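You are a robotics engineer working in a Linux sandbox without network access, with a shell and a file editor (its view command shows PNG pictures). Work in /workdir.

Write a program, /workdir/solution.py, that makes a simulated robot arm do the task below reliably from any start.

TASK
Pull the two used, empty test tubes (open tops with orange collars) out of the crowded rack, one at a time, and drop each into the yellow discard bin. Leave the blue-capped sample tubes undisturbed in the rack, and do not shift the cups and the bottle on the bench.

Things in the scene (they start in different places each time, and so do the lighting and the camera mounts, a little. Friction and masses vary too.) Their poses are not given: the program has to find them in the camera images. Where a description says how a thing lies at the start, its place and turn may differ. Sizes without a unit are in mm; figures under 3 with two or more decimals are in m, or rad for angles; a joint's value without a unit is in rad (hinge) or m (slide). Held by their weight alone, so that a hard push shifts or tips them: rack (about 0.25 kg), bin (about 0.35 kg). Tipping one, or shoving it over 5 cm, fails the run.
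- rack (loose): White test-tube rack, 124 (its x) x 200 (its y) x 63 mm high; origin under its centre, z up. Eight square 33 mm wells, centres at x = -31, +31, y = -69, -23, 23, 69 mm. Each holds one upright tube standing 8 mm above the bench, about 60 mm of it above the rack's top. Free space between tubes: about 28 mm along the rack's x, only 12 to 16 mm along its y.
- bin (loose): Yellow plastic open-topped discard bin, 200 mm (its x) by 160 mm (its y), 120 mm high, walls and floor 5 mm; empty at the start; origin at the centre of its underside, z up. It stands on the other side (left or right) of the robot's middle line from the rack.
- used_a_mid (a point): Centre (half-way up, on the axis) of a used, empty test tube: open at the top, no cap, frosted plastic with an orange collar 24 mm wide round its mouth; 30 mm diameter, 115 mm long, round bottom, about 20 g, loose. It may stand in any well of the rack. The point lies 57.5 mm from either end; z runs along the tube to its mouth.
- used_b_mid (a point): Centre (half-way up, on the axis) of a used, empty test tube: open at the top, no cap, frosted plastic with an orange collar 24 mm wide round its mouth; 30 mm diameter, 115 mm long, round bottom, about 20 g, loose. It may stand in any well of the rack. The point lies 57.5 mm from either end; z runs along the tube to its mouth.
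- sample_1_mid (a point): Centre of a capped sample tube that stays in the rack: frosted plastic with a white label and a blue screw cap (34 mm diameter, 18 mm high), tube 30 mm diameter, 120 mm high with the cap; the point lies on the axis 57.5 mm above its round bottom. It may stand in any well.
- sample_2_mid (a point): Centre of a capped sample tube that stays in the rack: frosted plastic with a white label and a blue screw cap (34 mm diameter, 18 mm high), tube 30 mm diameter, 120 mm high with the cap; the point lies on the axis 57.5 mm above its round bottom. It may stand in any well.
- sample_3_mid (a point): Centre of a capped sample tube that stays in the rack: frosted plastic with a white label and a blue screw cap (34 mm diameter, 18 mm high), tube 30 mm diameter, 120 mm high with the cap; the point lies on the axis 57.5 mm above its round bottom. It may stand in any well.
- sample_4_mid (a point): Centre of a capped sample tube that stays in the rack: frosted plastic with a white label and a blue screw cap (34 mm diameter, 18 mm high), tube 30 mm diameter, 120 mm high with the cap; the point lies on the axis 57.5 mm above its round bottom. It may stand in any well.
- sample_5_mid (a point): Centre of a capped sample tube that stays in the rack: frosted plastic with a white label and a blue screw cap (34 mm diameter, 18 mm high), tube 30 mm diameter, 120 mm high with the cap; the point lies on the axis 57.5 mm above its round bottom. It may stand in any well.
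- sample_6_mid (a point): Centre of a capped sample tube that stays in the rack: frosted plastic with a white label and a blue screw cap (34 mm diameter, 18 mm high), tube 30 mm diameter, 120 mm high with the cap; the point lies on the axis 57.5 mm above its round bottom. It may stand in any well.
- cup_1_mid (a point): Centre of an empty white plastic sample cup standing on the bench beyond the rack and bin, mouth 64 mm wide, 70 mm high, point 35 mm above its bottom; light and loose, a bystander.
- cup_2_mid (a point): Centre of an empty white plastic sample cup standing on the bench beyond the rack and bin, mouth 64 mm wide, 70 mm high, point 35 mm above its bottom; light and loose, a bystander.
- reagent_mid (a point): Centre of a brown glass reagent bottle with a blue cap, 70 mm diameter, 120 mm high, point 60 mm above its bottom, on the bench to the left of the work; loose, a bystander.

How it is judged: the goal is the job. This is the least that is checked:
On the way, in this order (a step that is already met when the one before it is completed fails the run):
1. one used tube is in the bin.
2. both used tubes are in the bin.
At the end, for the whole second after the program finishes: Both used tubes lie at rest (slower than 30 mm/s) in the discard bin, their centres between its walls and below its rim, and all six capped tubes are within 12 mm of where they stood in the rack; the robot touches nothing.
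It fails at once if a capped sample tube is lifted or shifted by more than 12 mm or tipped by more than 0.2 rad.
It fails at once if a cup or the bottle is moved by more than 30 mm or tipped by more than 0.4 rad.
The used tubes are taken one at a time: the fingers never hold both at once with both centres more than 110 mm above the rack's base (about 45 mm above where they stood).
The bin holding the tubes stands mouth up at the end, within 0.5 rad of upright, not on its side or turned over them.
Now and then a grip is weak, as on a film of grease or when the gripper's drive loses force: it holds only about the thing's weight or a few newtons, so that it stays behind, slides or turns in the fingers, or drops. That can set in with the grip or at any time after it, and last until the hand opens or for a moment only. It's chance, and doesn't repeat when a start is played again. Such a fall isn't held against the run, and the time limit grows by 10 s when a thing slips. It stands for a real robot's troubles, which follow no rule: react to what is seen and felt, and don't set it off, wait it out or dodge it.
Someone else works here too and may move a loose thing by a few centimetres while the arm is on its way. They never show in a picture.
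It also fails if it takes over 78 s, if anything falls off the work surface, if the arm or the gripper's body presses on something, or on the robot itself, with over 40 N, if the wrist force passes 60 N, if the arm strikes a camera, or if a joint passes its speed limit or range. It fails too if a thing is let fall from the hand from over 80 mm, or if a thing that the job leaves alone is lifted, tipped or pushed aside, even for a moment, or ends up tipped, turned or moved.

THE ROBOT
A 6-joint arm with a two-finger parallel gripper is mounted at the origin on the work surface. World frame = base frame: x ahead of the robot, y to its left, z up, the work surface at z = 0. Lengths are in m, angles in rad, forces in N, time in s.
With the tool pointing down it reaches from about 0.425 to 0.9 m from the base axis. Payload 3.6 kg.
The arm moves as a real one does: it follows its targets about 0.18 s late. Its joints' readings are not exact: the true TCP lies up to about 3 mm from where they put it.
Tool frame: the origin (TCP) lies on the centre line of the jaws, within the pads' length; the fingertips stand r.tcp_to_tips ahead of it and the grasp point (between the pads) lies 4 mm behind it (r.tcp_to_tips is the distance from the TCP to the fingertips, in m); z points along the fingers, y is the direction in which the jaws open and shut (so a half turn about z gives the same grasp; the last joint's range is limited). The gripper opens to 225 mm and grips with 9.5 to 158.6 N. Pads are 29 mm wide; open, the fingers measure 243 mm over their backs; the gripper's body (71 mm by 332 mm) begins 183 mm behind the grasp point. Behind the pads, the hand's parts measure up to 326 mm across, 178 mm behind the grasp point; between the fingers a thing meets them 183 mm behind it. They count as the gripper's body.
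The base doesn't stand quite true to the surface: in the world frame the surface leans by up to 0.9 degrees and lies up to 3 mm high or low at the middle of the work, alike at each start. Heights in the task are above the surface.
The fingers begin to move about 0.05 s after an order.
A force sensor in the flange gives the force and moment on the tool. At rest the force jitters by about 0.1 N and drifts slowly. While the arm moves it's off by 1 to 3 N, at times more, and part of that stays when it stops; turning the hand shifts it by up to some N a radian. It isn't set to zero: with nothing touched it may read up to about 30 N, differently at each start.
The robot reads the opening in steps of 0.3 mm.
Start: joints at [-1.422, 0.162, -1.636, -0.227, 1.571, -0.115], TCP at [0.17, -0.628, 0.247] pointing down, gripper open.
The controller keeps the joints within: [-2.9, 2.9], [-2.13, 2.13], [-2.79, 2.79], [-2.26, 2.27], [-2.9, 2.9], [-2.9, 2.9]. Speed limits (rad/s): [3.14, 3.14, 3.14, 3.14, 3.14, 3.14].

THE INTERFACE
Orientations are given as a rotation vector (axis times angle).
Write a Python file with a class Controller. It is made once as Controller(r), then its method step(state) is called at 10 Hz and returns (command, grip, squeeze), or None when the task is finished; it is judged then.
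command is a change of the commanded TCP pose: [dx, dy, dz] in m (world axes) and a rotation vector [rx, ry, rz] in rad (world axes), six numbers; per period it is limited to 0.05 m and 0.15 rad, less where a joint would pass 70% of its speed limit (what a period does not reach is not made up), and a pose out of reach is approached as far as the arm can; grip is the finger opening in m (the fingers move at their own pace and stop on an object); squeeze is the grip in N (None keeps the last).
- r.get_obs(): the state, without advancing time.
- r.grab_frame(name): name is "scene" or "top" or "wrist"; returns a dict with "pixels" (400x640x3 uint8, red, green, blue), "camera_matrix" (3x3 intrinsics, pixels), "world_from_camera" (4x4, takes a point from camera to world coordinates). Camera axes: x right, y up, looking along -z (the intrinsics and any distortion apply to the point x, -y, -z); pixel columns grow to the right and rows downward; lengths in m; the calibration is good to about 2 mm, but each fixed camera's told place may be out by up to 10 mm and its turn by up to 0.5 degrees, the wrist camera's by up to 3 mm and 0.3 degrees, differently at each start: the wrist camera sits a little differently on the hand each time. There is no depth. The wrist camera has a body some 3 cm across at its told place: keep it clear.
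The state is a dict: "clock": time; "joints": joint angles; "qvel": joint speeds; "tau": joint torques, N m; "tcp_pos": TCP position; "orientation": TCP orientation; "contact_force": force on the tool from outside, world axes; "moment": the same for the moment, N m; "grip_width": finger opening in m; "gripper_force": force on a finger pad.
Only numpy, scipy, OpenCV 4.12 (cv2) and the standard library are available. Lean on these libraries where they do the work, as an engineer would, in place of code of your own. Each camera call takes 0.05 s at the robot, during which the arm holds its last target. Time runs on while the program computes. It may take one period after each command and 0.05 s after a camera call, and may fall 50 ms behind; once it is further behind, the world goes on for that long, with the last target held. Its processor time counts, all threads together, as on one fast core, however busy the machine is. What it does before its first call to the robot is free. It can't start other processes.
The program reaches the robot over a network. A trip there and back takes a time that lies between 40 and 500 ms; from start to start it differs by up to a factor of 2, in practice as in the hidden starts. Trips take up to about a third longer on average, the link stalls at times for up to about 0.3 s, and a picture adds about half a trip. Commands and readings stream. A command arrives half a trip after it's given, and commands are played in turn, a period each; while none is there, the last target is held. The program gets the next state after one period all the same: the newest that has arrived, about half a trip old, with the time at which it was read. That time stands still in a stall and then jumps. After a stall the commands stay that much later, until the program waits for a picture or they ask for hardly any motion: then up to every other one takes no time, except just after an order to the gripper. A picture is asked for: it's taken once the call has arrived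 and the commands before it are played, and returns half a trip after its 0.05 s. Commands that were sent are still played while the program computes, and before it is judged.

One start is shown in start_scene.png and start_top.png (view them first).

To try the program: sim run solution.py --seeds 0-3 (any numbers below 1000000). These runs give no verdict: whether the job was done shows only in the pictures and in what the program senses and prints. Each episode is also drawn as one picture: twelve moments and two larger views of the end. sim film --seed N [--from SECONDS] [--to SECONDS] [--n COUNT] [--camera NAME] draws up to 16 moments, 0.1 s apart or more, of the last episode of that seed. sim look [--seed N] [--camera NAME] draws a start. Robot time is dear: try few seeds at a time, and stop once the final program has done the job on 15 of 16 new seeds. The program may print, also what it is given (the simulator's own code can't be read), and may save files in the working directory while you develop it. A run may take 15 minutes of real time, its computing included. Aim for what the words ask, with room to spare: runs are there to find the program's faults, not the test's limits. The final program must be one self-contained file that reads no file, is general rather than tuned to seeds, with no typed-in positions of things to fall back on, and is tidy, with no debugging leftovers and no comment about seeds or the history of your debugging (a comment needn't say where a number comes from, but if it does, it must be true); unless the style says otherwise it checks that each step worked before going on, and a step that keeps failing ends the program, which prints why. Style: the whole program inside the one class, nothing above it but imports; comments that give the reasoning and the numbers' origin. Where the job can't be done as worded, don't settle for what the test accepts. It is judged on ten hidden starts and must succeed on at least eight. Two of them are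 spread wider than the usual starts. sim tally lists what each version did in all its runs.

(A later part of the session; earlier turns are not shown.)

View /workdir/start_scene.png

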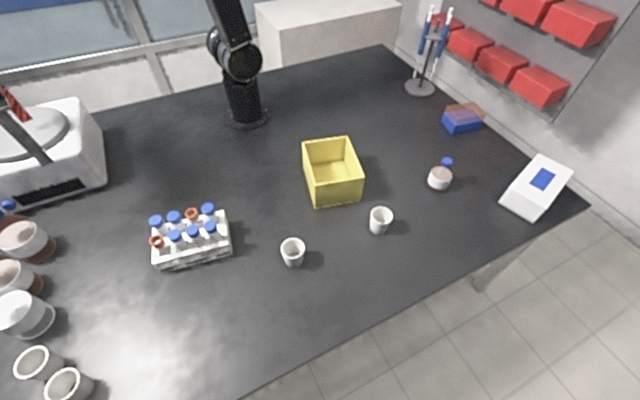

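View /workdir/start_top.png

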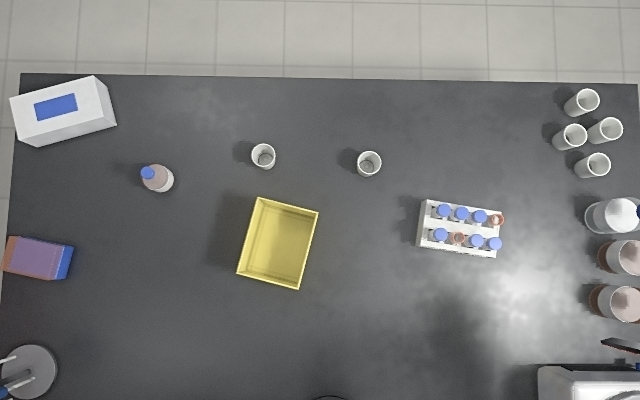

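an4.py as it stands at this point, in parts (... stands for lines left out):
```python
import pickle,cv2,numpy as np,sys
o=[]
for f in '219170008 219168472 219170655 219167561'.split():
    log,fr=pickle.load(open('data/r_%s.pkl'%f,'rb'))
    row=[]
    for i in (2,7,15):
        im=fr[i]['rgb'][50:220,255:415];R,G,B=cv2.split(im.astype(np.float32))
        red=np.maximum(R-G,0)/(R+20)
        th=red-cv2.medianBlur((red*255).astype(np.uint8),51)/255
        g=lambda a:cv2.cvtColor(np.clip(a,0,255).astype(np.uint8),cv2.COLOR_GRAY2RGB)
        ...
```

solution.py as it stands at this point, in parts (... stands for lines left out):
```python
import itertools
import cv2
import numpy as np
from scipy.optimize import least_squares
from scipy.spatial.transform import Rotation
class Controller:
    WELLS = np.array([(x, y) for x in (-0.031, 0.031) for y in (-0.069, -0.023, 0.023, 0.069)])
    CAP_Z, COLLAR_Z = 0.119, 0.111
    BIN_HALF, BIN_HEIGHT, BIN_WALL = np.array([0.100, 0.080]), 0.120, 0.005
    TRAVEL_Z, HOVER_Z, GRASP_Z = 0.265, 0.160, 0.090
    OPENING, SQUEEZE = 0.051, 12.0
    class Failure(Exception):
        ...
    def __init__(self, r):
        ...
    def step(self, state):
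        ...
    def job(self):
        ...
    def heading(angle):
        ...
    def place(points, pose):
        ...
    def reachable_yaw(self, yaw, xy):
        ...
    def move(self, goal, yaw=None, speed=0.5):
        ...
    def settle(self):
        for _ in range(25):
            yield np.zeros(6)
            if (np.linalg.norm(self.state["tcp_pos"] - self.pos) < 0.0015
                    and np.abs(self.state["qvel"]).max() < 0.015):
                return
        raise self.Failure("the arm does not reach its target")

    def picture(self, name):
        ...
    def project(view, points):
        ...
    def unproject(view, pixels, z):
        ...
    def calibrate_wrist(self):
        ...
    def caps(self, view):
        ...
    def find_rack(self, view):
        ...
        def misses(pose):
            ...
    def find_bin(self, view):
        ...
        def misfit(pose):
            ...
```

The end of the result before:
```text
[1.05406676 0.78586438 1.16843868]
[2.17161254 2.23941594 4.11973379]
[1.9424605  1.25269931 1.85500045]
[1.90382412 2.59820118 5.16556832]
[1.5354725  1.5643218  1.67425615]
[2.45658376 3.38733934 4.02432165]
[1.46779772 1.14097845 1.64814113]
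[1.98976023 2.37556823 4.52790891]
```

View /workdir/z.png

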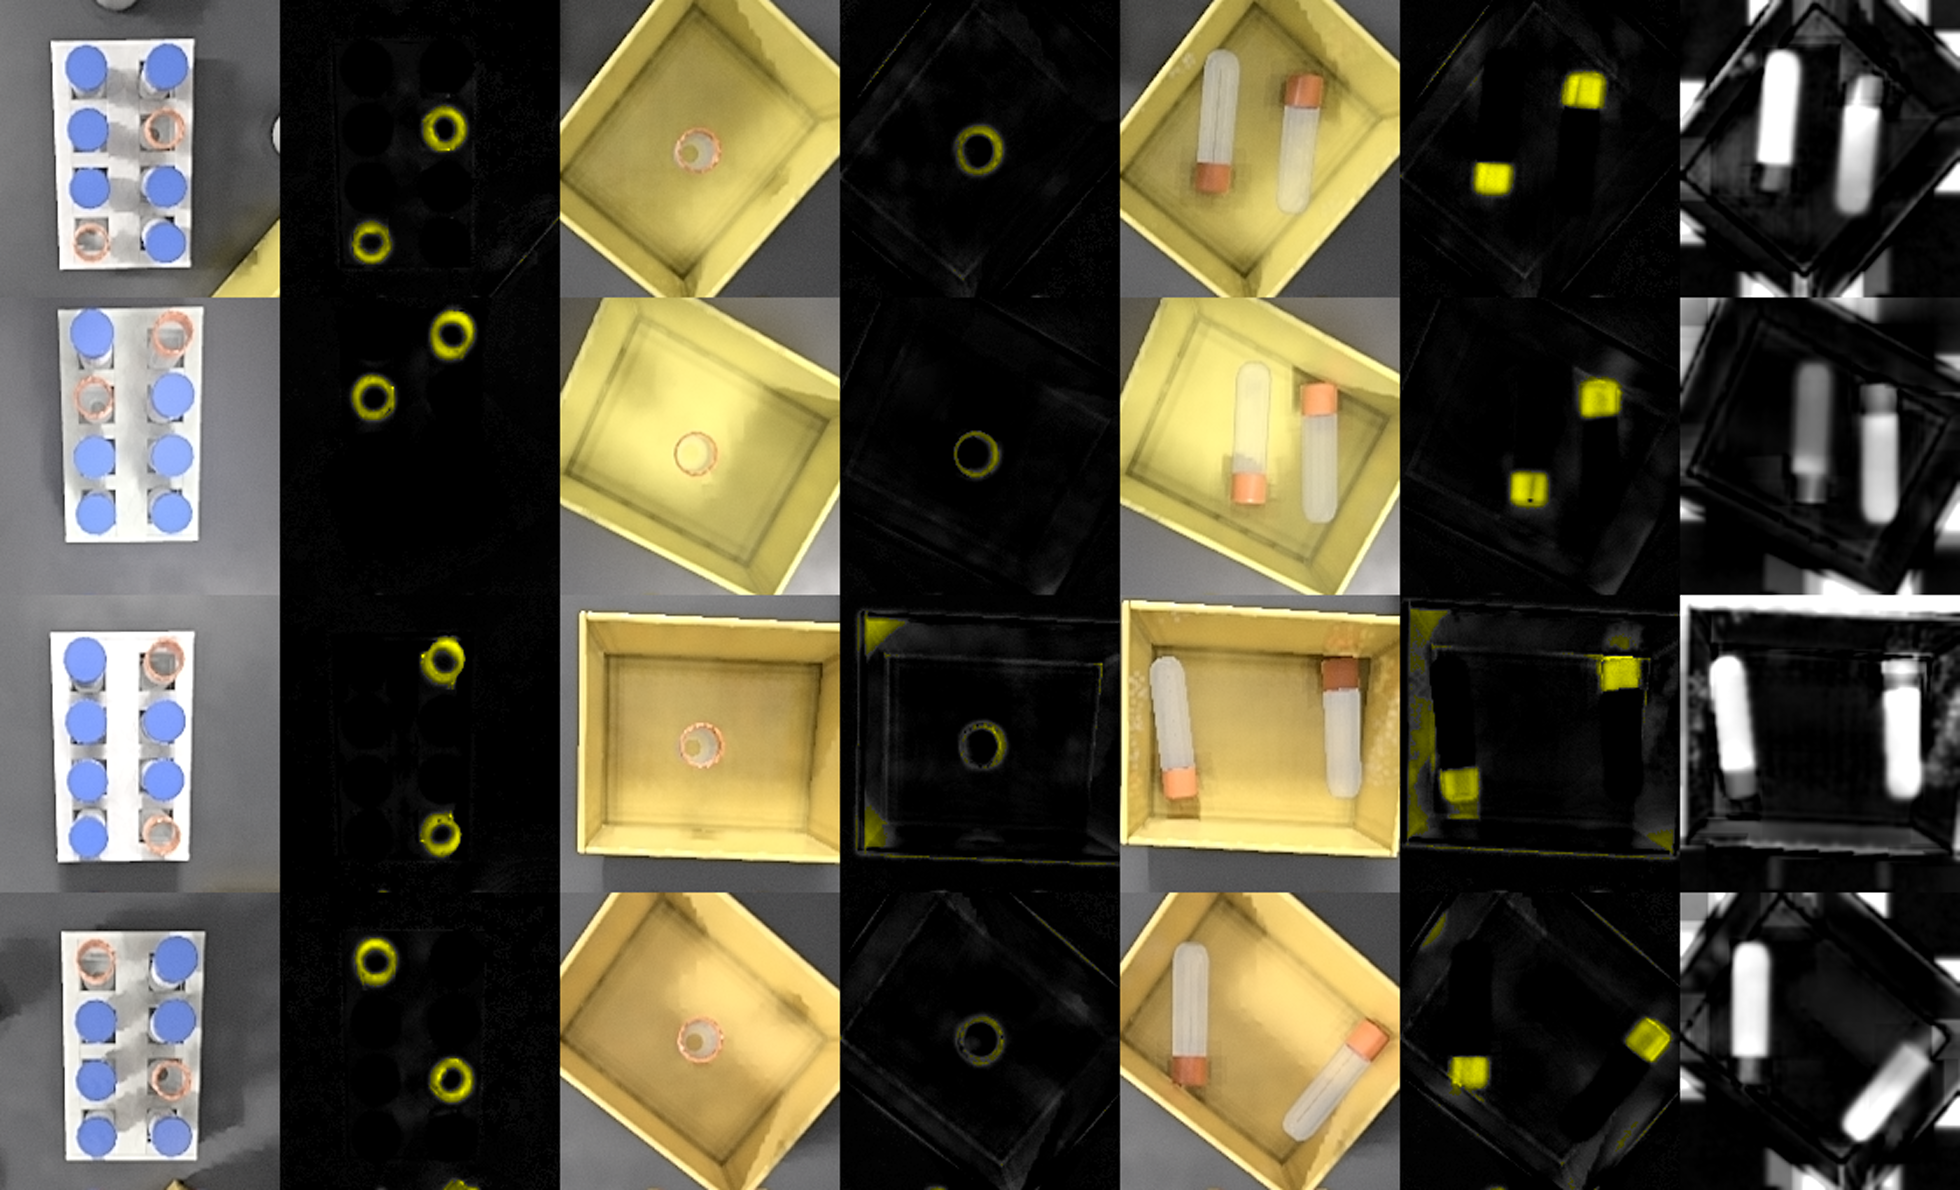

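```bash
cd /workdir; cat > solution.py <<'E'
import itertools

import cv2
import numpy as np
from scipy import ndimage
from scipy.optimize import least_squares, minimize
from scipy.spatial.transform import Rotation


class Controller:
    """Moves the two used tubes from the rack to the discard bin.

    The top camera says roughly where rack and bin are; everything the hand does is aimed
    with the wrist camera just beforehand, since things may be moved meanwhile. The job is
    a generator that yields one motion command per period, so it reads as a plain sequence.
    Lengths are in m; the pose of rack or bin is (x, y, turn).
    """

    # Sizes from the task description.
    WELLS = np.array([(x, y) for x in (-0.031, 0.031) for y in (-0.069, -0.023, 0.023, 0.069)])
    RACK_HALF, RACK_TOP = np.array([0.062, 0.100]), 0.063
    BIN_HALF, BIN_TOP, BIN_WALL = np.array([0.100, 0.080]), 0.120, 0.005
    TUBE_RADIUS, TUBE_LENGTH, COLLAR_WIDTH, CAP_RADIUS = 0.015, 0.115, 0.024, 0.017
    REACH = (0.425, 0.9)
    # Heights in the rack, where tubes stand 8 mm up: top and middle of a cap (18 mm high on
    # a 120 mm tube), middle of a collar, middle of a used tube.
    CAP_TOP, CAP_Z, COLLAR_Z, TUBE_Z = 0.128, 0.119, 0.111, 0.0655

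    # TCP heights. The fingertips are 8 mm lower, and the bench may be some 8 mm off level.
    TRAVEL_Z = 0.265   # a tube that has slid to the very fingertips still clears the caps
    LOOK_Z = 0.22      # the empty hand clears everything in the work area
    HOVER_Z = 0.155    # fingertips 19 mm above the caps, 27 mm above the bin's rim
    GRASP_Z = 0.090    # pads on the top 41 mm of the tube, tips 19 mm above the rack
    # Height of the tube's centre at release: it falls 55 mm to lie on the floor (80 allowed).
    RELEASE_Z = 0.075
    # Let go upright, a tube stays standing in the next one's way; at this lean it lies down.
    RELEASE_TILT = -0.45
    # The jaws work along the rack's x. At this opening a 9 mm finger runs down the middle of
    # the 30 mm gap between the tube and the next row's cap.
    OPENING = 0.051
    # Ample for a 0.2 N tube, and low enough that one pressed on something slides in the pads.
    SQUEEZE = 12.0
    # The force reading wanders by up to 3 N in motion; twice that means contact.
    CONTACT = 6.0
    # Two rounds do the job; the rest are for slips and for things that were moved.
    ROUNDS = 7
    # Directions in the picture along which outlines are compared.
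    NORMALS = np.array([f(np.radians(np.arange(0, 360, 3))) for f in (np.cos, np.sin)])
    # The bin's floor as a 2 mm grid in its own frame.
    CELL = 0.002
    FLOOR = np.stack(np.meshgrid(np.arange(-47, 48), np.arange(-37, 38), indexing="ij"), -1) * CELL

    class Failure(Exception):
        """A step that cannot be completed."""

    def __init__(self, r):
        self.r = r
        self.state = r.get_obs()
        # The commanded pose, which every command is added to.
        self.pos = np.array(self.state["tcp_pos"], float)
        self.rot = Rotation.from_rotvec(self.state["orientation"])
        self.yaw, self.tilt = self.rot.as_euler("ZYX")[:2]
        self.grip = self.state["grip_width"]
        self.camera_shift = np.zeros(3)
        self.rack = self.bin = None
        self.binned = 0                                       # tubes last seen in the bin
        self.taken = np.zeros(self.FLOOR.shape[:2], bool)     # the floor they cover
        self.held = None                                      # the held tube's ends, tool frame
        self.plan = self.job()

    def step(self, state):
        self.state = state
        try:
            return next(self.plan), self.grip, self.SQUEEZE
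        except StopIteration:
            print("Done: both used tubes are at rest in the bin.")
        except self.Failure as why:
            print("Stopped:", why)
        return None

    # ------------------------------------------------------------------ the job

    def job(self):
        self.locate_work()
        self.calibrate_wrist()
        self.grip = self.OPENING
        for _ in range(self.ROUNDS):
            view, standing = yield from self.survey_rack()
            stray = None
            if len(standing) + self.binned < 2:
                stray = yield from self.search_stray(view, standing)
            if stray is not None:
                yield from self.pick_stray(stray, standing)
            elif standing:
                yield from self.pull(standing[0])
            elif self.binned < 2:
                raise self.Failure("a used tube is neither in the rack nor in the bin nor in sight")
            if self.held is not None:
                yield from self.discard()
                yield from self.inspect_bin()
            if self.binned >= 2:
                yield from self.await_rest()
                return
        raise self.Failure(f"only {self.binned} tube(s) in the bin after {self.ROUNDS} tries")

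    def locate_work(self):
        """Rough poses of rack and bin from the fixed cameras, while the arm is out of the way."""
        for name in ("top", "scene", "top"):
            view = self.picture(name)
            if self.rack is None:
                self.rack = self.find_rack(view)
            if self.bin is None:
                self.bin = self.find_bin(view)
            if self.rack is not None and self.bin is not None:
                return
        raise self.Failure("the fixed cameras do not show both rack and bin")

    def survey_rack(self):
        """Measures the rack from above. Returns the view and the wells that hold a used tube."""
        for shift in (0.0, 0.04, -0.04):
            yaw = self.nearest_yaw(self.rack[2] + np.pi / 2, self.rack)
            view = yield from self.look_at(self.rack[:2] + shift * self.heading(self.rack[2]), yaw, self.TRAVEL_Z)
            rack = self.find_rack(view)
            if rack is not None:
                self.rack = rack
                return view, self.used_wells(view)
        raise self.Failure("the wrist camera cannot make out the rack")

    def pull(self, well):
        """Draws the tube out of a well. self.held stays None if that did not work."""
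        xy = self.place(self.WELLS[well], self.rack)
        yaw = self.nearest_yaw(self.rack[2] + np.pi / 2, xy)
        yield from self.move([*xy, self.HOVER_Z], yaw)
        yield from self.settle()
        offset = self.check_aim(self.picture("wrist"), well)
        if offset is None:
            print("The tube is not where it was seen; looking again.")
            return
        ends = [[*(xy + offset), self.TUBE_Z + h * self.TUBE_LENGTH] for h in (0.5, -0.5)]
        yield from self.move([*(xy + offset), self.HOVER_Z])
        yield from self.grasp(self.GRASP_Z, np.array(ends), 2 * self.TUBE_RADIUS)

    def grasp(self, z, ends, width):
        """Goes straight down to z, grips a tube that is `width` across the jaws, and lifts it."""
        xy = self.pos[:2]
        reached = yield from self.move([*xy, z], speed=0.08, guarded=True)
        if reached:
            yield from self.settle()
            yield from self.set_jaws(0.0)
            if abs(self.state["grip_width"] - width) < 0.006:
                self.held = self.rot.inv().apply(ends - self.pos)
                yield from self.move([*xy, self.TRAVEL_Z], speed=0.25)
                if self.still_holding():
                    return
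            else:
                print("The jaws did not close on a tube.")
                yield from self.set_jaws(max(width, self.state["grip_width"]) + 0.015)
        else:
            print("The fingers met something on the way down.")
        yield from self.move([*xy, self.TRAVEL_Z], speed=0.25)
        self.grip = self.OPENING

    def still_holding(self):
        """The jaws run shut as soon as the tube has left them."""
        if self.held is not None and self.state["grip_width"] < 0.02:
            print("The tube slipped out of the fingers.")
            self.held, self.grip = None, self.OPENING
        return self.held is not None

    def discard(self):
        """Carries the held tube to a clear part of the bin and lets it go just above the floor."""
        # 30 mm short of the centre the tube is over the bin and yet hides little of the floor.
        yaw = self.nearest_yaw(self.yaw, self.bin, limit=2.5)
        yield from self.move([*self.in_reach(self.bin[:2] - 0.03 * self.heading(yaw)), self.TRAVEL_Z], yaw)
        yield from self.settle()
        self.update_bin(self.picture("wrist"))
        # The bin may be moved even now, so it is measured again with the fingers just above its rim.
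        for _ in range(3):
            if not self.still_holding():
                return
            goal, yaw, tilt = self.plan_release()
            planned_for = self.bin
            yield from self.move([*goal[:2], self.TRAVEL_Z], yaw)
            yield from self.move([*goal[:2], self.HOVER_Z], yaw, tilt, speed=0.25)
            yield from self.settle()
            self.update_bin(self.picture("wrist"), floor_too=False)
            if np.abs((self.bin - planned_for) * [1, 1, 0.1]).max() < 0.008:
                break
            print("The bin has been moved; aiming again.")
        else:
            raise self.Failure("the bin does not stay in one place")
        if self.still_holding():
            # A tube that has slid in the pads meets the floor early, and is let go there.
            yield from self.move(goal, yaw, tilt, speed=0.06, guarded=True)
            yield from self.settle(tolerance=0.004)
            self.held = None
            yield from self.set_jaws(max(self.OPENING, self.state["grip_width"] + 0.012))

    def inspect_bin(self):
        """Counts the tubes in the bin and notes where they lie. Returns the view."""
        view = yield from self.look_at(self.bin[:2], self.nearest_yaw(self.yaw, self.bin, limit=2.5), self.LOOK_Z)
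        self.grip = self.OPENING
        self.update_bin(view)
        self.binned = sum(count for _, count in self.collars_in_bin(view))
        return view

    def await_rest(self):
        """Waits until the collars move under 2 mm in 0.6 s or more, far below the 30 mm/s asked."""
        before = []
        for _ in range(8):
            found = self.collars_in_bin(self.picture("wrist"))
            now = [xy for xy, _ in found]
            if (sum(count for _, count in found) >= 2 and len(before) == len(now)
                    and self.distances(np.array(now), np.array(before)).min(1).max() < 0.002):
                return
            before = now
            yield from self.pause(6)
        raise self.Failure("the tubes in the bin do not come to rest")

    # ------------------------------------------------------------------ a dropped tube

    def search_stray(self, rack_view, standing):
        """Finds a tube that is in neither a well nor the bin. Returns its two ends, or None."""
        view, tried = rack_view, []
        # After the rack and the bin: between them, and beyond each, where a tube may have rolled.
        further = [self.rack[:2] + share * (self.bin - self.rack)[:2] for share in (0.5, -0.6, 1.6)]
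        for place in [None, "bin", *further]:
            if isinstance(place, str):
                view = yield from self.inspect_bin()
                if len(standing) + self.binned >= 2:
                    return None
            elif place is not None:
                view = yield from self.look_at(place, self.nearest_yaw(self.yaw, place), self.TRAVEL_Z)
            for xy in self.loose_collars(view, standing):
                if all(np.linalg.norm(xy - old) > 0.03 for old in tried):
                    tried.append(xy)
                    ends = yield from self.measure_stray(xy, standing)
                    if ends is not None:
                        return ends
        return None

    def measure_stray(self, xy, standing):
        """Takes a stereo pair, from above the tube and from the side that rack or bin leave open."""
        pose, half = min((self.rack, self.RACK_HALF), (self.bin, self.BIN_HALF),
                         key=lambda box: self.box_distance(xy, *box))
        local = self.localize(xy, pose)
        axis = np.argmax(abs(local) - half)
        away = pose[2] + axis * np.pi / 2 + (np.pi if local[axis] < 0 else 0)
        yaw = self.nearest_yaw(away + np.pi / 2, xy)
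        views = []
        for offset in (0.14, 0.0):
            views.append((yield from self.look_at(xy + offset * self.heading(away), yaw, self.LOOK_Z)))
        return self.fit_tube(views, xy, standing)

    def pick_stray(self, ends, standing):
        """Picks up a tube wherever it has come to lie or stand."""
        goal, yaw, width, opening = self.plan_grasp(ends, standing)
        self.grip = opening
        yield from self.move([*self.in_reach(goal[:2]), self.LOOK_Z], yaw)
        yield from self.set_jaws(opening)
        yield from self.move([*goal[:2], min(goal[2] + 0.05, self.LOOK_Z)], speed=0.2)
        yield from self.settle()
        yield from self.grasp(goal[2], ends, width)

    def plan_grasp(self, ends, standing):
        """The downward grasp with the most room for the fingers: (TCP, yaw, tube width, opening)."""
        centre, axis = ends.mean(0), (ends[0] - ends[1]) / self.TUBE_LENGTH
        along = np.arctan2(axis[1], axis[0])
        yaws = self.rack[2] + np.arange(4) * np.pi / 4 if abs(axis[2]) > 0.95 else [along]
        # Across the tube, best at its middle; or end to end, if it lies flat against something.
        options = [(centre + s * axis, yaw, 2 * self.TUBE_RADIUS, 0.05 * abs(s))
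                   for s in np.linspace(-0.04, 0.04, 9) for yaw in yaws]
        if abs(axis[2]) < 0.2:
            options += [(centre + [*(s * self.heading(along + np.pi / 2)), 0], along + np.pi / 2,
                         self.TUBE_LENGTH, 0.003 + 0.1 * abs(s)) for s in (-0.008, 0.0, 0.008)]
        tubes = self.place(self.WELLS[list({*self.capped, *standing})], self.rack)
        rated = []
        for (point, yaw, width, cost), depth, gap in itertools.product(options, (0.008, 0.002), (0.010, 0.006)):
            tips = point[2] - depth
            fingers = self.place(self.finger_outline(width + 2 * gap), [*point[:2], yaw])
            # Each obstacle is cleared either sideways or by staying above it.
            obstacles = [(self.box_distance(fingers, self.rack, self.RACK_HALF).min(), self.RACK_TOP),
                         (self.box_distance(fingers, self.bin, self.BIN_HALF).min(), self.BIN_TOP),
                         (self.distances(fingers, tubes).min() - self.CAP_RADIUS, self.CAP_TOP)]
            room = min(gap, *(max(aside, tips - top) for aside, top in obstacles))
            rated.append((room - cost + 0.3 * depth, room, [*point[:2], tips + self.r.tcp_to_tips],
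                          yaw, width, width + 2 * gap))
        _, room, goal, yaw, width, opening = max(rated, key=lambda option: option[0])
        if room < 0.002:
            raise self.Failure("the dropped tube lies where the fingers cannot get at it safely")
        if not self.REACH[0] - 0.06 < np.hypot(*goal[:2]) < self.REACH[1]:
            raise self.Failure("the dropped tube is out of reach")
        # However low the tube was measured, the tips stay off the bench.
        goal[2] = max(goal[2], self.r.tcp_to_tips + 0.003)
        return np.array(goal), self.nearest_yaw(yaw, goal), width, opening

    def plan_release(self):
        """Where in the bin tube and fingers have the most room: (TCP, yaw, tilt)."""
        upright = abs(self.held[0, 2] - self.held[1, 2]) > 0.9 * self.TUBE_LENGTH
        tilt = self.RELEASE_TILT if upright else 0.0
        ends = self.attitude(0.0, tilt).apply(self.held)
        # Seen from above, relative to the TCP: the tube, the stretch it will topple into, and
        # the fingers from their tips to the height of the rim.
        tube = np.linspace(*ends[:, :2], 7)
        fingers = self.finger_outline(max(self.OPENING, self.state["grip_width"] + 0.012))
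        if upright:
            tube = np.r_[tube, [[-0.04, 0.0]]]
            fingers = np.r_[fingers, fingers + [0.045 * np.tan(tilt), 0.0]]
        free = np.pad(~self.taken, 1)
        if self.binned == 0:
            free[-20:, 25:-25] = False   # one end is kept for the second tube
        room = ndimage.distance_transform_edt(free) * self.CELL
        spots = self.FLOOR[::2, ::2].reshape(-1, 2)
        too_near = np.maximum(self.REACH[0] - np.linalg.norm(self.place(spots, self.bin), axis=1), 0)
        rated = []
        for turn in np.arange(12) * np.pi / 12:
            yaw = self.nearest_yaw(self.yaw + turn, self.bin, limit=2.5)
            points = spots[:, None] + self.place(np.r_[tube, fingers], [0, 0, yaw - self.bin[2]])
            cells = np.moveaxis((points - self.FLOOR[0, 0]) / self.CELL + 1, -1, 0)
            margins = ndimage.map_coordinates(room, cells, order=0)
            margins[:, :len(tube)] -= self.TUBE_RADIUS
            to_wall = (self.BIN_HALF - self.BIN_WALL - abs(points)).min((1, 2))
            score = margins.min(1) + 0.3 * to_wall - 0.5 * too_near - 0.006 * abs(yaw - self.yaw)
            rated.append((score.max(), spots[score.argmax()], yaw))
        _, spot, yaw = max(rated, key=lambda option: option[0])
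        return [*self.place(spot, self.bin), self.RELEASE_Z - ends[:, 2].mean()], yaw, tilt

    @staticmethod
    def finger_outline(opening):
        """Points round both fingers (29 by 9 mm each) seen from above, about the TCP."""
        return np.array([(x, side * (opening / 2 + y)) for x in np.linspace(-0.0145, 0.0145, 5)
                         for y in (0.0, 0.009) for side in (-1, 1)])

    # ------------------------------------------------------------------ motion

    def move(self, goal, yaw=None, tilt=0.0, speed=0.45, guarded=False):
        """Moves on a cosine speed profile. Returns False if a guarded move met something.

        The path is straight in radius, azimuth and height, so it never cuts inside the reach.
        The peaks (0.45 m/s, 1.3 rad/s) stay below the limits per period, so no motion is lost.
        """
        start, end = (np.array([np.hypot(p[0], p[1]), np.arctan2(p[1], p[0]), p[2], a, b]) for p, a, b in
                      ((self.pos, self.yaw, self.tilt), (goal, self.yaw if yaw is None else yaw, tilt)))
        span = end - start
        length = np.linalg.norm(span[:3] * [1, max(start[0], end[0]), 1])
        turn = np.hypot(max(abs(span[3]), abs(span[3] - span[1])), 1.5 * span[4])
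        # The root term holds the acceleration of short moves to 1.4 m/s^2.
        seconds = np.pi / 2 * max(length / speed, turn / 1.3, np.sqrt(length / 0.7))
        force = np.array(self.state["contact_force"])
        for share in (1 - np.cos(np.linspace(0, np.pi, int(seconds * 10) + 2)[1:])) / 2:
            if guarded and np.linalg.norm(self.state["contact_force"] - force) > self.CONTACT:
                return False
            radius, azimuth, z, self.yaw, self.tilt = start + share * span
            pos, rot = np.array([*(radius * self.heading(azimuth)), z]), self.attitude(self.yaw, self.tilt)
            command = np.r_[pos - self.pos, (rot * self.rot.inv()).as_rotvec()]
            self.pos, self.rot = pos, rot
            yield command
        return True

    def settle(self, tolerance=0.002):
        """Waits until the readings, which come late, show the arm at rest on its target."""
        for _ in range(30):
            yield from self.pause(1)
            if (np.linalg.norm(self.state["tcp_pos"] - self.pos) < tolerance
                    and np.abs(self.state["qvel"]).max() < 0.015):
                return
        raise self.Failure("the arm does not reach its target")

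    def set_jaws(self, opening):
        """Waits until the jaws are at the opening or, when closing, press on something."""
        self.grip = opening
        for _ in range(25):
            before = self.state
            yield from self.pause(1)
            width = self.state["grip_width"]
            stopped = self.state["clock"] > before["clock"] and abs(width - before["grip_width"]) < 0.0005
            if abs(width - opening) < 0.002 or (opening == 0 and stopped and self.state["gripper_force"] > 0.5):
                return

    @staticmethod
    def pause(periods):
        for _ in range(periods):
            yield np.zeros(6)

    def look_at(self, xy, yaw, z):
        """A wrist picture from straight above xy: the camera sits about 0.1 m along the tool's x."""
        yield from self.move([*self.pos[:2], max(self.pos[2], self.LOOK_Z)])
        yield from self.move([*self.in_reach(xy - 0.1 * self.heading(yaw)), z], yaw)
        yield from self.settle()
        return self.picture("wrist")

    def nearest_yaw(self, yaw, xy, limit=2.0):
        """Of the half turns that give the same grasp, the nearest that suits the last joint.

        That joint's angle is, to within 0.2 rad, the TCP's azimuth less the yaw; it ends at 2.9.
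        """
        options = yaw + np.pi * np.arange(-4, 5)
        options = options[abs(options - np.arctan2(xy[1], xy[0])) < min(limit, 2.3)]
        return options[np.argmin(abs(options - self.yaw))]

    def in_reach(self, xy):
        radius = np.hypot(*xy)
        return xy * np.clip(radius, self.REACH[0], self.REACH[1] - 0.03) / radius

    # ------------------------------------------------------------------ geometry

    @staticmethod
    def attitude(yaw, tilt):
        """Tool pointing down, its x along `yaw`, leaning by `tilt` about the jaws' axis."""
        return Rotation.from_euler("ZYX", [yaw, tilt, np.pi])

    @staticmethod
    def heading(angle):
        return np.array([np.cos(angle), np.sin(angle)])

    @staticmethod
    def place(points, pose):
        """From a thing's frame to the world, in the plane."""
        c, s = np.cos(pose[2]), np.sin(pose[2])
        return points @ np.array([[c, s], [-s, c]]) + pose[:2]

    def localize(self, points, pose):
        """From the world to a thing's frame, in the plane."""
        return self.place(points - pose[:2], [0, 0, -pose[2]])

    def box_distance(self, points, pose, half):
        """How far points lie outside a rectangle (negative inside)."""
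        return (abs(self.localize(points, pose)) - half).max(-1)

    @staticmethod
    def distances(a, b):
        return np.linalg.norm(a[:, None] - b, axis=2)

    @staticmethod
    def at_height(xy, z):
        return np.concatenate([xy, np.full(np.shape(xy)[:-1] + (1,), z)], axis=-1)

    @staticmethod
    def project(view, points):
        q = (points - view["eye"]) @ view["R"] @ view["K"].T
        return q[..., :2] / q[..., 2:]

    @staticmethod
    def ray(view, pixels):
        return np.insert(np.asarray(pixels, float), 2, 1, axis=-1) @ np.linalg.inv(view["K"]).T @ view["R"].T

    def unproject(self, view, pixels, z):
        ray = self.ray(view, pixels)
        return (view["eye"] + ray * (z - view["eye"][2]) / ray[..., 2:])[..., :2]

    def pixel_size(self, view, pixels, z):
        """Metres per pixel for things at height z."""
        return (z - view["eye"][2]) / self.ray(view, pixels)[..., 2] / view["K"][0, 0]

    # ------------------------------------------------------------------ vision

    def picture(self, name):
        """A frame with its camera (in OpenCV's axes) and a mask of what the hand hides."""
        frame = self.r.grab_frame(name)
        pose = np.array(frame["world_from_camera"])
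        view = {"rgb": frame["pixels"], "K": np.array(frame["camera_matrix"]),
                "R": pose[:3, :3] * [1, -1, -1], "eye": pose[:3, 3],
                "hand": np.zeros(frame["pixels"].shape[:2], np.uint8)}
        if name == "wrist":
            view["eye"] = view["eye"] + view["R"] @ self.camera_shift
            self.draw_hand(view)
        return view

    def draw_hand(self, view):
        """Masks the fingers (they mirror the bin's yellow), the body and any tube held."""
        def pixels(points):
            return self.project(view, self.pos + self.rot.apply(points)).astype(np.int32)

        half, tips = self.state["grip_width"] / 2, self.r.tcp_to_tips
        parts = [list(itertools.product((-0.018, 0.018), (side * half, side * (half + 0.012)), (tips, -0.16)))
                 for side in (-1, 1)]
        if self.held is not None:
            parts.append([end + d for end in self.held for d in itertools.product((-0.017, 0.017), repeat=3)])
        for part in parts:
            cv2.fillConvexPoly(view["hand"], cv2.convexHull(pixels(part)), 1)
        view["hand"][pixels([0.0355, 0, -0.187])[1] - 4:] = 1   # from the body's near edge down
        view["hand"] = cv2.dilate(view["hand"], np.ones((5, 5), np.uint8))

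    def calibrate_wrist(self):
        """Corrects the wrist camera's told place by where it shows the tips of the red pads.

        That leaves well under the 1.5 mm of play a tube has in its well.
        """
        view = self.picture("wrist")
        rgb = view["rgb"].astype(float)
        redness = (rgb[..., 0] - rgb[..., 1]) / (rgb.sum(2) + 30)
        errors = []
        for side in (-1, 1):
            tip = self.pos + self.rot.apply([0, side * self.state["grip_width"] / 2, self.r.tcp_to_tips])
            told = self.project(view, tip)
            # From its tip a pad runs outward and down the picture; this patch is well inside it.
            u, v = np.round(told + [side * 18, 16]).astype(int)
            patch = np.s_[v - 4:v + 5, u - 4:u + 5]
            _, labels = cv2.connectedComponents((redness > np.median(redness[patch]) / 2).astype(np.uint8))
            pad = np.argwhere(labels == np.bincount(labels[patch].ravel()).argmax())[:, ::-1]
            corners = [pad[np.argsort(pad @ d)[-4:]] for d in ([-0.4 * side, -0.9], [-0.95 * side, 0.3])]
            errors.append((np.mean(corners, (0, 1)) - told) * self.pixel_size(view, told, tip[2]))
        # The mount is good to 3 mm and 0.3 degrees; much more than that is a misreading.
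        if np.abs(errors).max() < 0.010:
            self.camera_shift = -np.r_[np.mean(errors, 0), 0]
        else:
            print("The pads were not made out; using the wrist camera's told place.")

    def caps(self, view):
        """Places of the blue caps in full view: an outline's centre is the cap's centre."""
        blue = cv2.inRange(cv2.cvtColor(view["rgb"], cv2.COLOR_RGB2HSV), (100, 80, 50), (125, 255, 255))
        found = []
        for outline, centre, area in self.blobs(view, blue):
            # A cap's top is one disc; its side adds up to about half as much, seen aslant.
            discs = area * self.pixel_size(view, centre, self.CAP_Z) ** 2 / (np.pi * self.CAP_RADIUS ** 2)
            if 0.7 < discs < 1.7 and not view["hand"][outline[:, 1], outline[:, 0]].any():
                found.append(self.unproject(view, centre, self.CAP_Z))
        return np.reshape(found, (-1, 2))

    def collars(self, view):
        """Orange blobs of about a collar's size."""
        r, g, b = cv2.split(cv2.GaussianBlur(view["rgb"].astype(np.float32), (0, 0), 0.7))
        # (r - g) / (r - b) is about 0.65 for a collar and under 0.4 for the most orange of bins.
        orange = (r - g - 0.42 * np.maximum(r - b, 0) > 0.02 * r + 2) & (r > b) & (view["hand"] == 0)
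        mask = cv2.morphologyEx(orange.astype(np.uint8), cv2.MORPH_CLOSE, np.ones((3, 3), np.uint8))
        return [blob for blob in self.blobs(view, mask) if 0.25 < self.collar_size(view, blob, 0.06) < 3.5]

    def collar_size(self, view, blob, z):
        """A blob's area in collars (30 by 24 mm from the side, much the same from the end)."""
        return blob[2] * self.pixel_size(view, blob[1], z) ** 2 / (2 * self.TUBE_RADIUS * self.COLLAR_WIDTH)

    @staticmethod
    def blobs(view, mask):
        """(outline, centre, area) of each region's convex hull."""
        found = []
        for outline in cv2.findContours(mask, cv2.RETR_EXTERNAL, cv2.CHAIN_APPROX_NONE)[0]:
            m = cv2.moments(cv2.convexHull(outline))
            if m["m00"] > 20:
                found.append((outline[:, 0], np.array([m["m10"], m["m01"]]) / m["m00"], m["m00"]))
        return found

    def find_rack(self, view):
        """Fits the grid of wells to the blue caps; other blue things fall off the grid."""
        caps = self.caps(view)

        def misses(pose):
            return self.distances(caps, self.place(self.WELLS, pose))

        guesses = []
        for (p, q), (a, b) in itertools.product(itertools.combinations(caps, 2),
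                                                itertools.combinations(self.WELLS, 2)):
            if abs(np.hypot(*(q - p)) - np.hypot(*(b - a))) < 0.008:
                turn = np.arctan2(*(q - p)[::-1]) - np.arctan2(*(b - a)[::-1])
                guesses.append(np.r_[p - self.place(a, [0, 0, turn]), turn])
        if not guesses:
            return None
        # Six caps side by side fit the grid in two places; the collars, or failing them
        # the last known place, say at which end the other two wells are.
        collars = np.reshape([self.unproject(view, c, self.COLLAR_Z) for _, c, _ in self.collars(view)], (-1, 2))

        def cost(pose):
            stray = np.minimum(self.distances(collars, self.place(self.WELLS, pose)).min(1), 0.012).sum()
            moved = 0 if self.rack is None else np.linalg.norm((pose - self.rack)[:2])
            return np.minimum(misses(pose).min(1), 0.012).sum() + 0.5 * stray + 0.03 * moved

        pose = min(guesses, key=cost)
        fits = misses(pose).min(1) < 0.010
        if fits.sum() < 4:
            return None
        self.capped = misses(pose).argmin(1)[fits]
        return least_squares(lambda g: (self.place(self.WELLS[self.capped], g) - caps[fits]).ravel(), pose).x

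    def collar_in_well(self, view, blob):
        """The well whose tube this collar tops, or None. A tube can lean some 6 mm in its well."""
        miss = np.linalg.norm(self.place(self.WELLS, self.rack) - self.unproject(view, blob[1], self.COLLAR_Z), axis=1)
        return int(miss.argmin()) if miss.min() < 0.008 and miss.argmin() not in self.capped else None

    def used_wells(self, view):
        """Wells that hold a used tube, the nearest to the bin first."""
        wells = {self.collar_in_well(view, blob) for blob in self.collars(view)} - {None}
        return sorted(wells, key=lambda w: np.linalg.norm(self.place(self.WELLS[w], self.rack) - self.bin[:2]))

    def check_aim(self, view, well):
        """From just above a well: the last correction along the jaws, or None if the rack has moved."""
        wells = self.place(self.WELLS, self.rack)
        errors = [self.unproject(view, blob[1], self.COLLAR_Z) - wells[well]
                  for blob in self.collars(view) if self.collar_in_well(view, blob) == well]
        if not errors:
            return None
        errors += [cap - wells[np.linalg.norm(wells - cap, axis=1).argmin()] for cap in self.caps(view)
                   if self.box_distance(cap, self.rack, self.RACK_HALF) < 0.02]
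        if np.median(np.linalg.norm(errors, axis=1)) > 0.006:
            return None
        # Across the jaws the pads have room to spare, and this slanted view is the less exact one.
        jaws = self.heading(self.yaw + np.pi / 2)
        return jaws * np.median(np.dot(errors, jaws))

    def bin_corners(self, pose, z, inset=0.0):
        return self.at_height(self.place((self.BIN_HALF - inset) * [(1, 1), (1, -1), (-1, -1), (-1, 1)], pose), z)

    def find_bin(self, view):
        """Fits the bin's box to the visible part of the largest yellow outline."""
        yellow = cv2.inRange(cv2.cvtColor(view["rgb"], cv2.COLOR_RGB2HSV), (15, 65, 90), (40, 255, 255))
        yellow = cv2.morphologyEx(yellow * (1 - view["hand"]), cv2.MORPH_OPEN, np.ones((3, 3), np.uint8))
        # Yellow things beyond the reach (the floor, say) are not the bin.
        blobs = [blob for blob in self.blobs(view, yellow)
                 if np.hypot(*self.unproject(view, blob[1], self.BIN_TOP)) < self.REACH[1]]
        if not blobs:
            return None
        outline, centre, _ = max(blobs, key=lambda blob: blob[2])
        hidden = cv2.dilate(view["hand"], np.ones((7, 7), np.uint8), borderValue=1)
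        outline = outline[hidden[outline[:, 1], outline[:, 0]] == 0][::3]
        if len(outline) < 30:
            return None
        extent = outline @ self.NORMALS
        size = self.pixel_size(view, centre, self.BIN_TOP)

        def misfit(pose):
            """Distance of each outline point from the box's outline, which is convex."""
            box = self.project(view, np.r_[self.bin_corners(pose, 0.0), self.bin_corners(pose, self.BIN_TOP)])
            edges = np.diff(box[np.r_[(k := cv2.convexHull(box.astype(np.float32), returnPoints=False)[:, 0]), k[0]]], axis=0)
            normals = edges[:, ::-1] * [1, -1] / np.linalg.norm(edges, axis=1, keepdims=True)
            return (outline @ normals.T - (box @ normals.T).max(0)).max(1) * size + 0.002

        xy = self.unproject(view, centre, 0.8 * self.BIN_TOP)
        starts = [[*xy, turn] for turn in np.arange(3) * np.pi / 3] if self.bin is None else [self.bin, [*xy, self.bin[2]]]
        fit = min((least_squares(misfit, start, loss="cauchy", f_scale=0.004, x_scale=[1, 1, 10], max_nfev=25)
                   for start in starts), key=lambda f: f.cost)
        return fit.x if np.median(abs(fit.fun)) < 0.006 else None

    def update_bin(self, view, floor_too=True):
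        """Renews the bin's pose and, where this view shows it, the map of its floor."""
        pose = self.find_bin(view)
        if pose is None:
            pose = self.find_bin(self.picture("wrist"))
        if pose is None:
            raise self.Failure("the wrist camera cannot make out the bin")
        self.bin = pose
        if floor_too:
            uv = self.project(view, self.at_height(self.place(self.FLOOR, pose), 0.02)).astype(np.float32)
            rgb, hand = (cv2.remap(image, uv, None, cv2.INTER_NEAREST) for image in (view["rgb"], view["hand"]))
            # Frosted plastic and collars are less yellow than the floor: more blue to their green.
            pale = cv2.GaussianBlur(rgb[..., 2] / (rgb[..., 1] + 5.0), (0, 0), 1)
            pale = ndimage.binary_opening(pale > np.median(pale[hand == 0]) + 0.1, np.ones((5, 5)))
            self.taken = np.where(hand == 0, pale, self.taken)

    def collars_in_bin(self, view):
        """(place, count) of the orange blobs within the rim; two touching collars make one blob."""
        found = []
        for blob in self.collars(view):
            if self.box_distance(self.unproject(view, blob[1], self.BIN_TOP), self.bin, self.BIN_HALF) < 0:
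                solid = cv2.contourArea(blob[0]) / blob[2]
                found.append((self.unproject(view, blob[1], 0.02), 1 + int(solid * self.collar_size(view, blob, 0.02) > 1.9)))
        return found

    def loose_blobs(self, view, standing):
        """Collar-like blobs that are neither in a well nor in the bin."""
        return [blob for blob in self.collars(view)
                if self.collar_in_well(view, blob) not in standing and 0.4 < self.collar_size(view, blob, 0.06) < 2.0
                and self.box_distance(self.unproject(view, blob[1], self.BIN_TOP), self.bin, self.BIN_HALF) > 0]

    def loose_collars(self, view, standing):
        places = [self.unproject(view, blob[1], 0.04) for blob in self.loose_blobs(view, standing)]
        return [xy for xy in places if np.hypot(*xy) < self.REACH[1] + 0.05 and abs(xy[1]) < 0.6]

    def fit_tube(self, views, xy, standing):
        return None
E
cat > an5.py <<'E'
import pickle,cv2,numpy as np,sys,time
from solution import Controller as C
np.set_printoptions(precision=4,suppress=True,linewidth=200)
class R: tcp_to_tips=.008
o=[]
for f in '219170008 219168472 219170655 219167561'.split():
    log,fr=pickle.load(open('data/r_%s.pkl'%f,'rb'))
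    c=C.__new__(C);c.r=R;c.rack=c.bin=None;c.taken=np.zeros(C.FLOOR.shape[:2],bool)
    row=[]
    for i in (0,2,3,6,7,11,14,15):
        x=fr[i];c.pos=x['pos'];c.yaw=x['yaw'];c.rot=c.attitude(c.yaw,0);c.state=x['state'];x['hand']=np.zeros((400,640),np.uint8)
        c.held=np.array([[0,0,-.033],[0,0,.082]]) if i in(6,14) else None
        if i: c.draw_hand(x)
        t=time.process_time()
        if i in(0,2): c.rack=c.find_rack(x);out=(c.rack,c.capped)
        if i==0: c.bin=c.find_bin(x);out+=(c.bin,)
        if i==2: out+=(c.used_wells(x),)
        if i in(3,11): out=[c.check_aim(x,w) for w in range(8)]
        if i in(6,7,14,15): c.update_bin(x);out=(c.bin,c.taken.sum(),c.collars_in_bin(x))
        if i in (6,14): c.binned=int(i==14);out+=(c.plan_release(),c.yaw)
        print(i,'%.3f'%(time.process_time()-t),out,[round(float(c.collar_size(x,b,.02)),2) for b in c.collars(x)])
        im=x['rgb'].copy();im[cv2.Canny(x['hand']*255,50,50)>0]=(0,255,255)
        for b in c.collars(x): cv2.polylines(im,[b[0]],True,(0,255,0))
        if i in(0,6,7,14,15): cv2.polylines(im,[c.project(x,c.bin_corners(c.bin,.12)).round().astype(np.int32)],True,(255,0,255))
        if i in(7,14,15):
            for u in c.project(x,c.at_height(c.place(C.FLOOR[c.taken][::5],c.bin),.02)).round().astype(int): im[u[1],u[0]]=0
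        row.append(im[30:330,200:480] if i else im[80:380,200:480])
    o.append(np.hstack(row))
cv2.imwrite('m.png',np.vstack(o)[:,:,::-1])
E
python3 an5.py
```

View /workdir/m.png

```text
0 0.030 (array([0.6599, 0.0813, 2.4004]), array([6, 3, 5, 2, 4, 0]), array([ 0.6722, -0.1693,  0.1343])) [2.38, 1.16, 2.21, 3.11, 1.51, 3.22, 0.47, 1.31]
2 0.012 (array([ 0.6502,  0.0815, -0.7226]), array([4, 1, 5, 2, 3, 7]), [0, 6]) [1.78, 1.98]
3 0.027 [array([ 0.0006, -0.0005]), None, None, None, None, None, array([ 0.0007, -0.0006]), None] [2.24, 2.43]
6 0.039 (array([ 0.6655, -0.1691,  0.1562]), np.int64(0), [], ([np.float64(0.6507646791020693), np.float64(-0.16537603400800127), np.float64(0.09706095400764059)], np.float64(0.84871303849157), -0.45), np.float64(0.84871303849157)) [2.51]
7 0.009 (array([ 0.664 , -0.1687,  0.1571]), np.int64(190), []) []
11 0.026 [None, None, None, None, None, None, array([ 0.0005, -0.0004]), None] [2.22, 0.7]
14 0.039 (array([ 0.6654, -0.1692,  0.1575]), np.int64(335), [], ([np.float64(0.6369215802519503), np.float64(-0.15551931253743356), np.float64(0.09706095400764059)], np.float64(0.8435800907764095), -0.45), np.float64(0.8435800907764095)) []
15 0.010 (array([ 0.664 , -0.1687,  0.1559]), np.int64(1561), [(array([ 0.6225, -0.1655]), 1), (array([ 0.7265, -0.165 ]), 1)]) [0.82, 0.97]
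0 0.025 (array([ 0.6115, -0.2333, -2.7291]), array([4, 5, 6, 0, 1, 3]), array([ 0.4162,  0.2485, -0.0733])) [1.85, 2.92, 3.33, 1.69, 0.38, 0.62]
2 0.009 (array([ 0.6187, -0.2484,  0.4305]), array([7, 3, 6, 2, 1, 4]), [5, 0]) [1.88, 2.06]
3 0.017 [array([-0.0018, -0.0008]), None, None, None, None, array([-0.0001, -0.    ]), None, None] [1.68, 2.12, 0.47]
6 0.039 (array([ 0.4268,  0.2293, -0.0465]), np.int64(0), [], ([np.float64(0.4125378247222436), np.float64(0.22396527014730339), np.float64(0.09706095400764059)], np.float64(-0.8786718680824304), -0.45), np.float64(-1.1404712558815797)) []
7 0.009 (array([ 0.4258,  0.2332, -0.0364]), np.int64(0), []) [0.32, 0.56]
11 0.024 [None, None, None, None, None, array([-0.0019, -0.0008]), None, None] [2.18]
14 0.045 (array([ 0.4261,  0.2284, -0.037 ]), np.int64(61), [], ([np.float64(0.46738173307570213), np.float64(0.20886487053040872), np.float64(0.09706095400764059)], np.float64(-1.1527496067126919), -0.45), np.float64(-1.1527496067126919)) []
15 0.011 (array([ 0.4264,  0.2332, -0.0366]), np.int64(1433), [(array([0.4152, 0.2694]), 1), (array([0.3901, 0.1778]), 1)]) [0.53, 0.8, 0.92]
0 0.022 (array([ 0.5263,  0.1471, -0.2334]), array([0, 1, 2, 3, 5, 6]), array([ 0.6581, -0.1327, -0.2606])) [2.54, 3.1, 3.15, 0.92, 1.09]
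2 0.009 (array([0.515 , 0.1439, 2.9237]), array([7, 6, 2, 1, 5, 4]), [3, 0]) [1.79, 1.82]
3 0.015 [array([ 0.0013, -0.0003]), None, None, None, None, None, None, None] [1.95, 1.6]
6 0.038 (array([ 0.6449, -0.1334, -0.2577]), np.int64(0), [], ([np.float64(0.6241081851082021), np.float64(-0.12583508456575718), np.float64(0.09706095400764059)], np.float64(1.352144844734215), -0.45), np.float64(1.352144844734215)) [2.35]
7 0.009 (array([ 0.6608, -0.1426, -0.2572]), np.int64(198), [(array([ 0.6629, -0.1379]), 1)]) [0.47]
11 0.014 [None, None, None, array([-0.0019,  0.0004]), None, None, None, None] [2.19]
14 0.036 (array([ 0.6621, -0.1423, -0.2588]), np.int64(355), [], ([np.float64(0.7078613463294913), np.float64(-0.16480292157727502), np.float64(0.09706095400764059)], np.float64(1.3642526040873015), -0.45), np.float64(1.3642526040873015)) []
15 0.008 (array([ 0.6614, -0.1429, -0.2578]), np.int64(1511), [(array([ 0.5869, -0.1637]), 1), (array([ 0.7391, -0.1042]), 1)]) [1.05, 1.07]
0 0.023 (array([ 0.6239, -0.1669,  0.4669]), array([3, 1, 7, 0, 6, 5]), array([ 0.4334,  0.0339, -0.2032])) [2.14, 3.02, 2.06, 3.17, 1.11, 0.28, 0.58]
2 0.009 (array([ 0.6217, -0.1597, -2.6681]), array([4, 0, 1, 2, 6, 7]), [5, 3]) [1.92, 1.86]
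3 0.016 [None, None, None, array([-0.0004, -0.0002]), None, array([-0.0004, -0.0002]), None, None] [2.27, 1.85]
6 0.037 (array([ 0.4228,  0.0586, -0.1905]), np.int64(0), [], ([np.float64(0.4157809809029427), np.float64(0.05384084937391811), np.float64(0.09706095400764059)], np.float64(-1.0979596053969676), -0.45), np.float64(-1.0979596053969676)) []
7 0.011 (array([ 0.4236,  0.0601, -0.2011]), np.int64(208), [(array([0.4152, 0.0591]), 1)]) [1.06, 1.47]
11 0.014 [None, None, None, array([-0.0028, -0.0014]), None, None, None, None] [2.07]
14 0.037 (array([ 0.4227,  0.0589, -0.1925]), np.int64(330), [(array([0.4085, 0.0732]), 1)], ([np.float64(0.47520528945533697), np.float64(0.06702613227585866), np.float64(0.09706095400764059)], np.float64(-1.3643555139302643), -0.45), np.float64(-1.1025561261311148)) [1.5]
15 0.009 (array([ 0.4237,  0.06  , -0.2011]), np.int64(1422), [(array([0.4584, 0.1111]), 1), (array([0.331 , 0.0193]), 1)]) [1.06, 1.11, 1.24]
```

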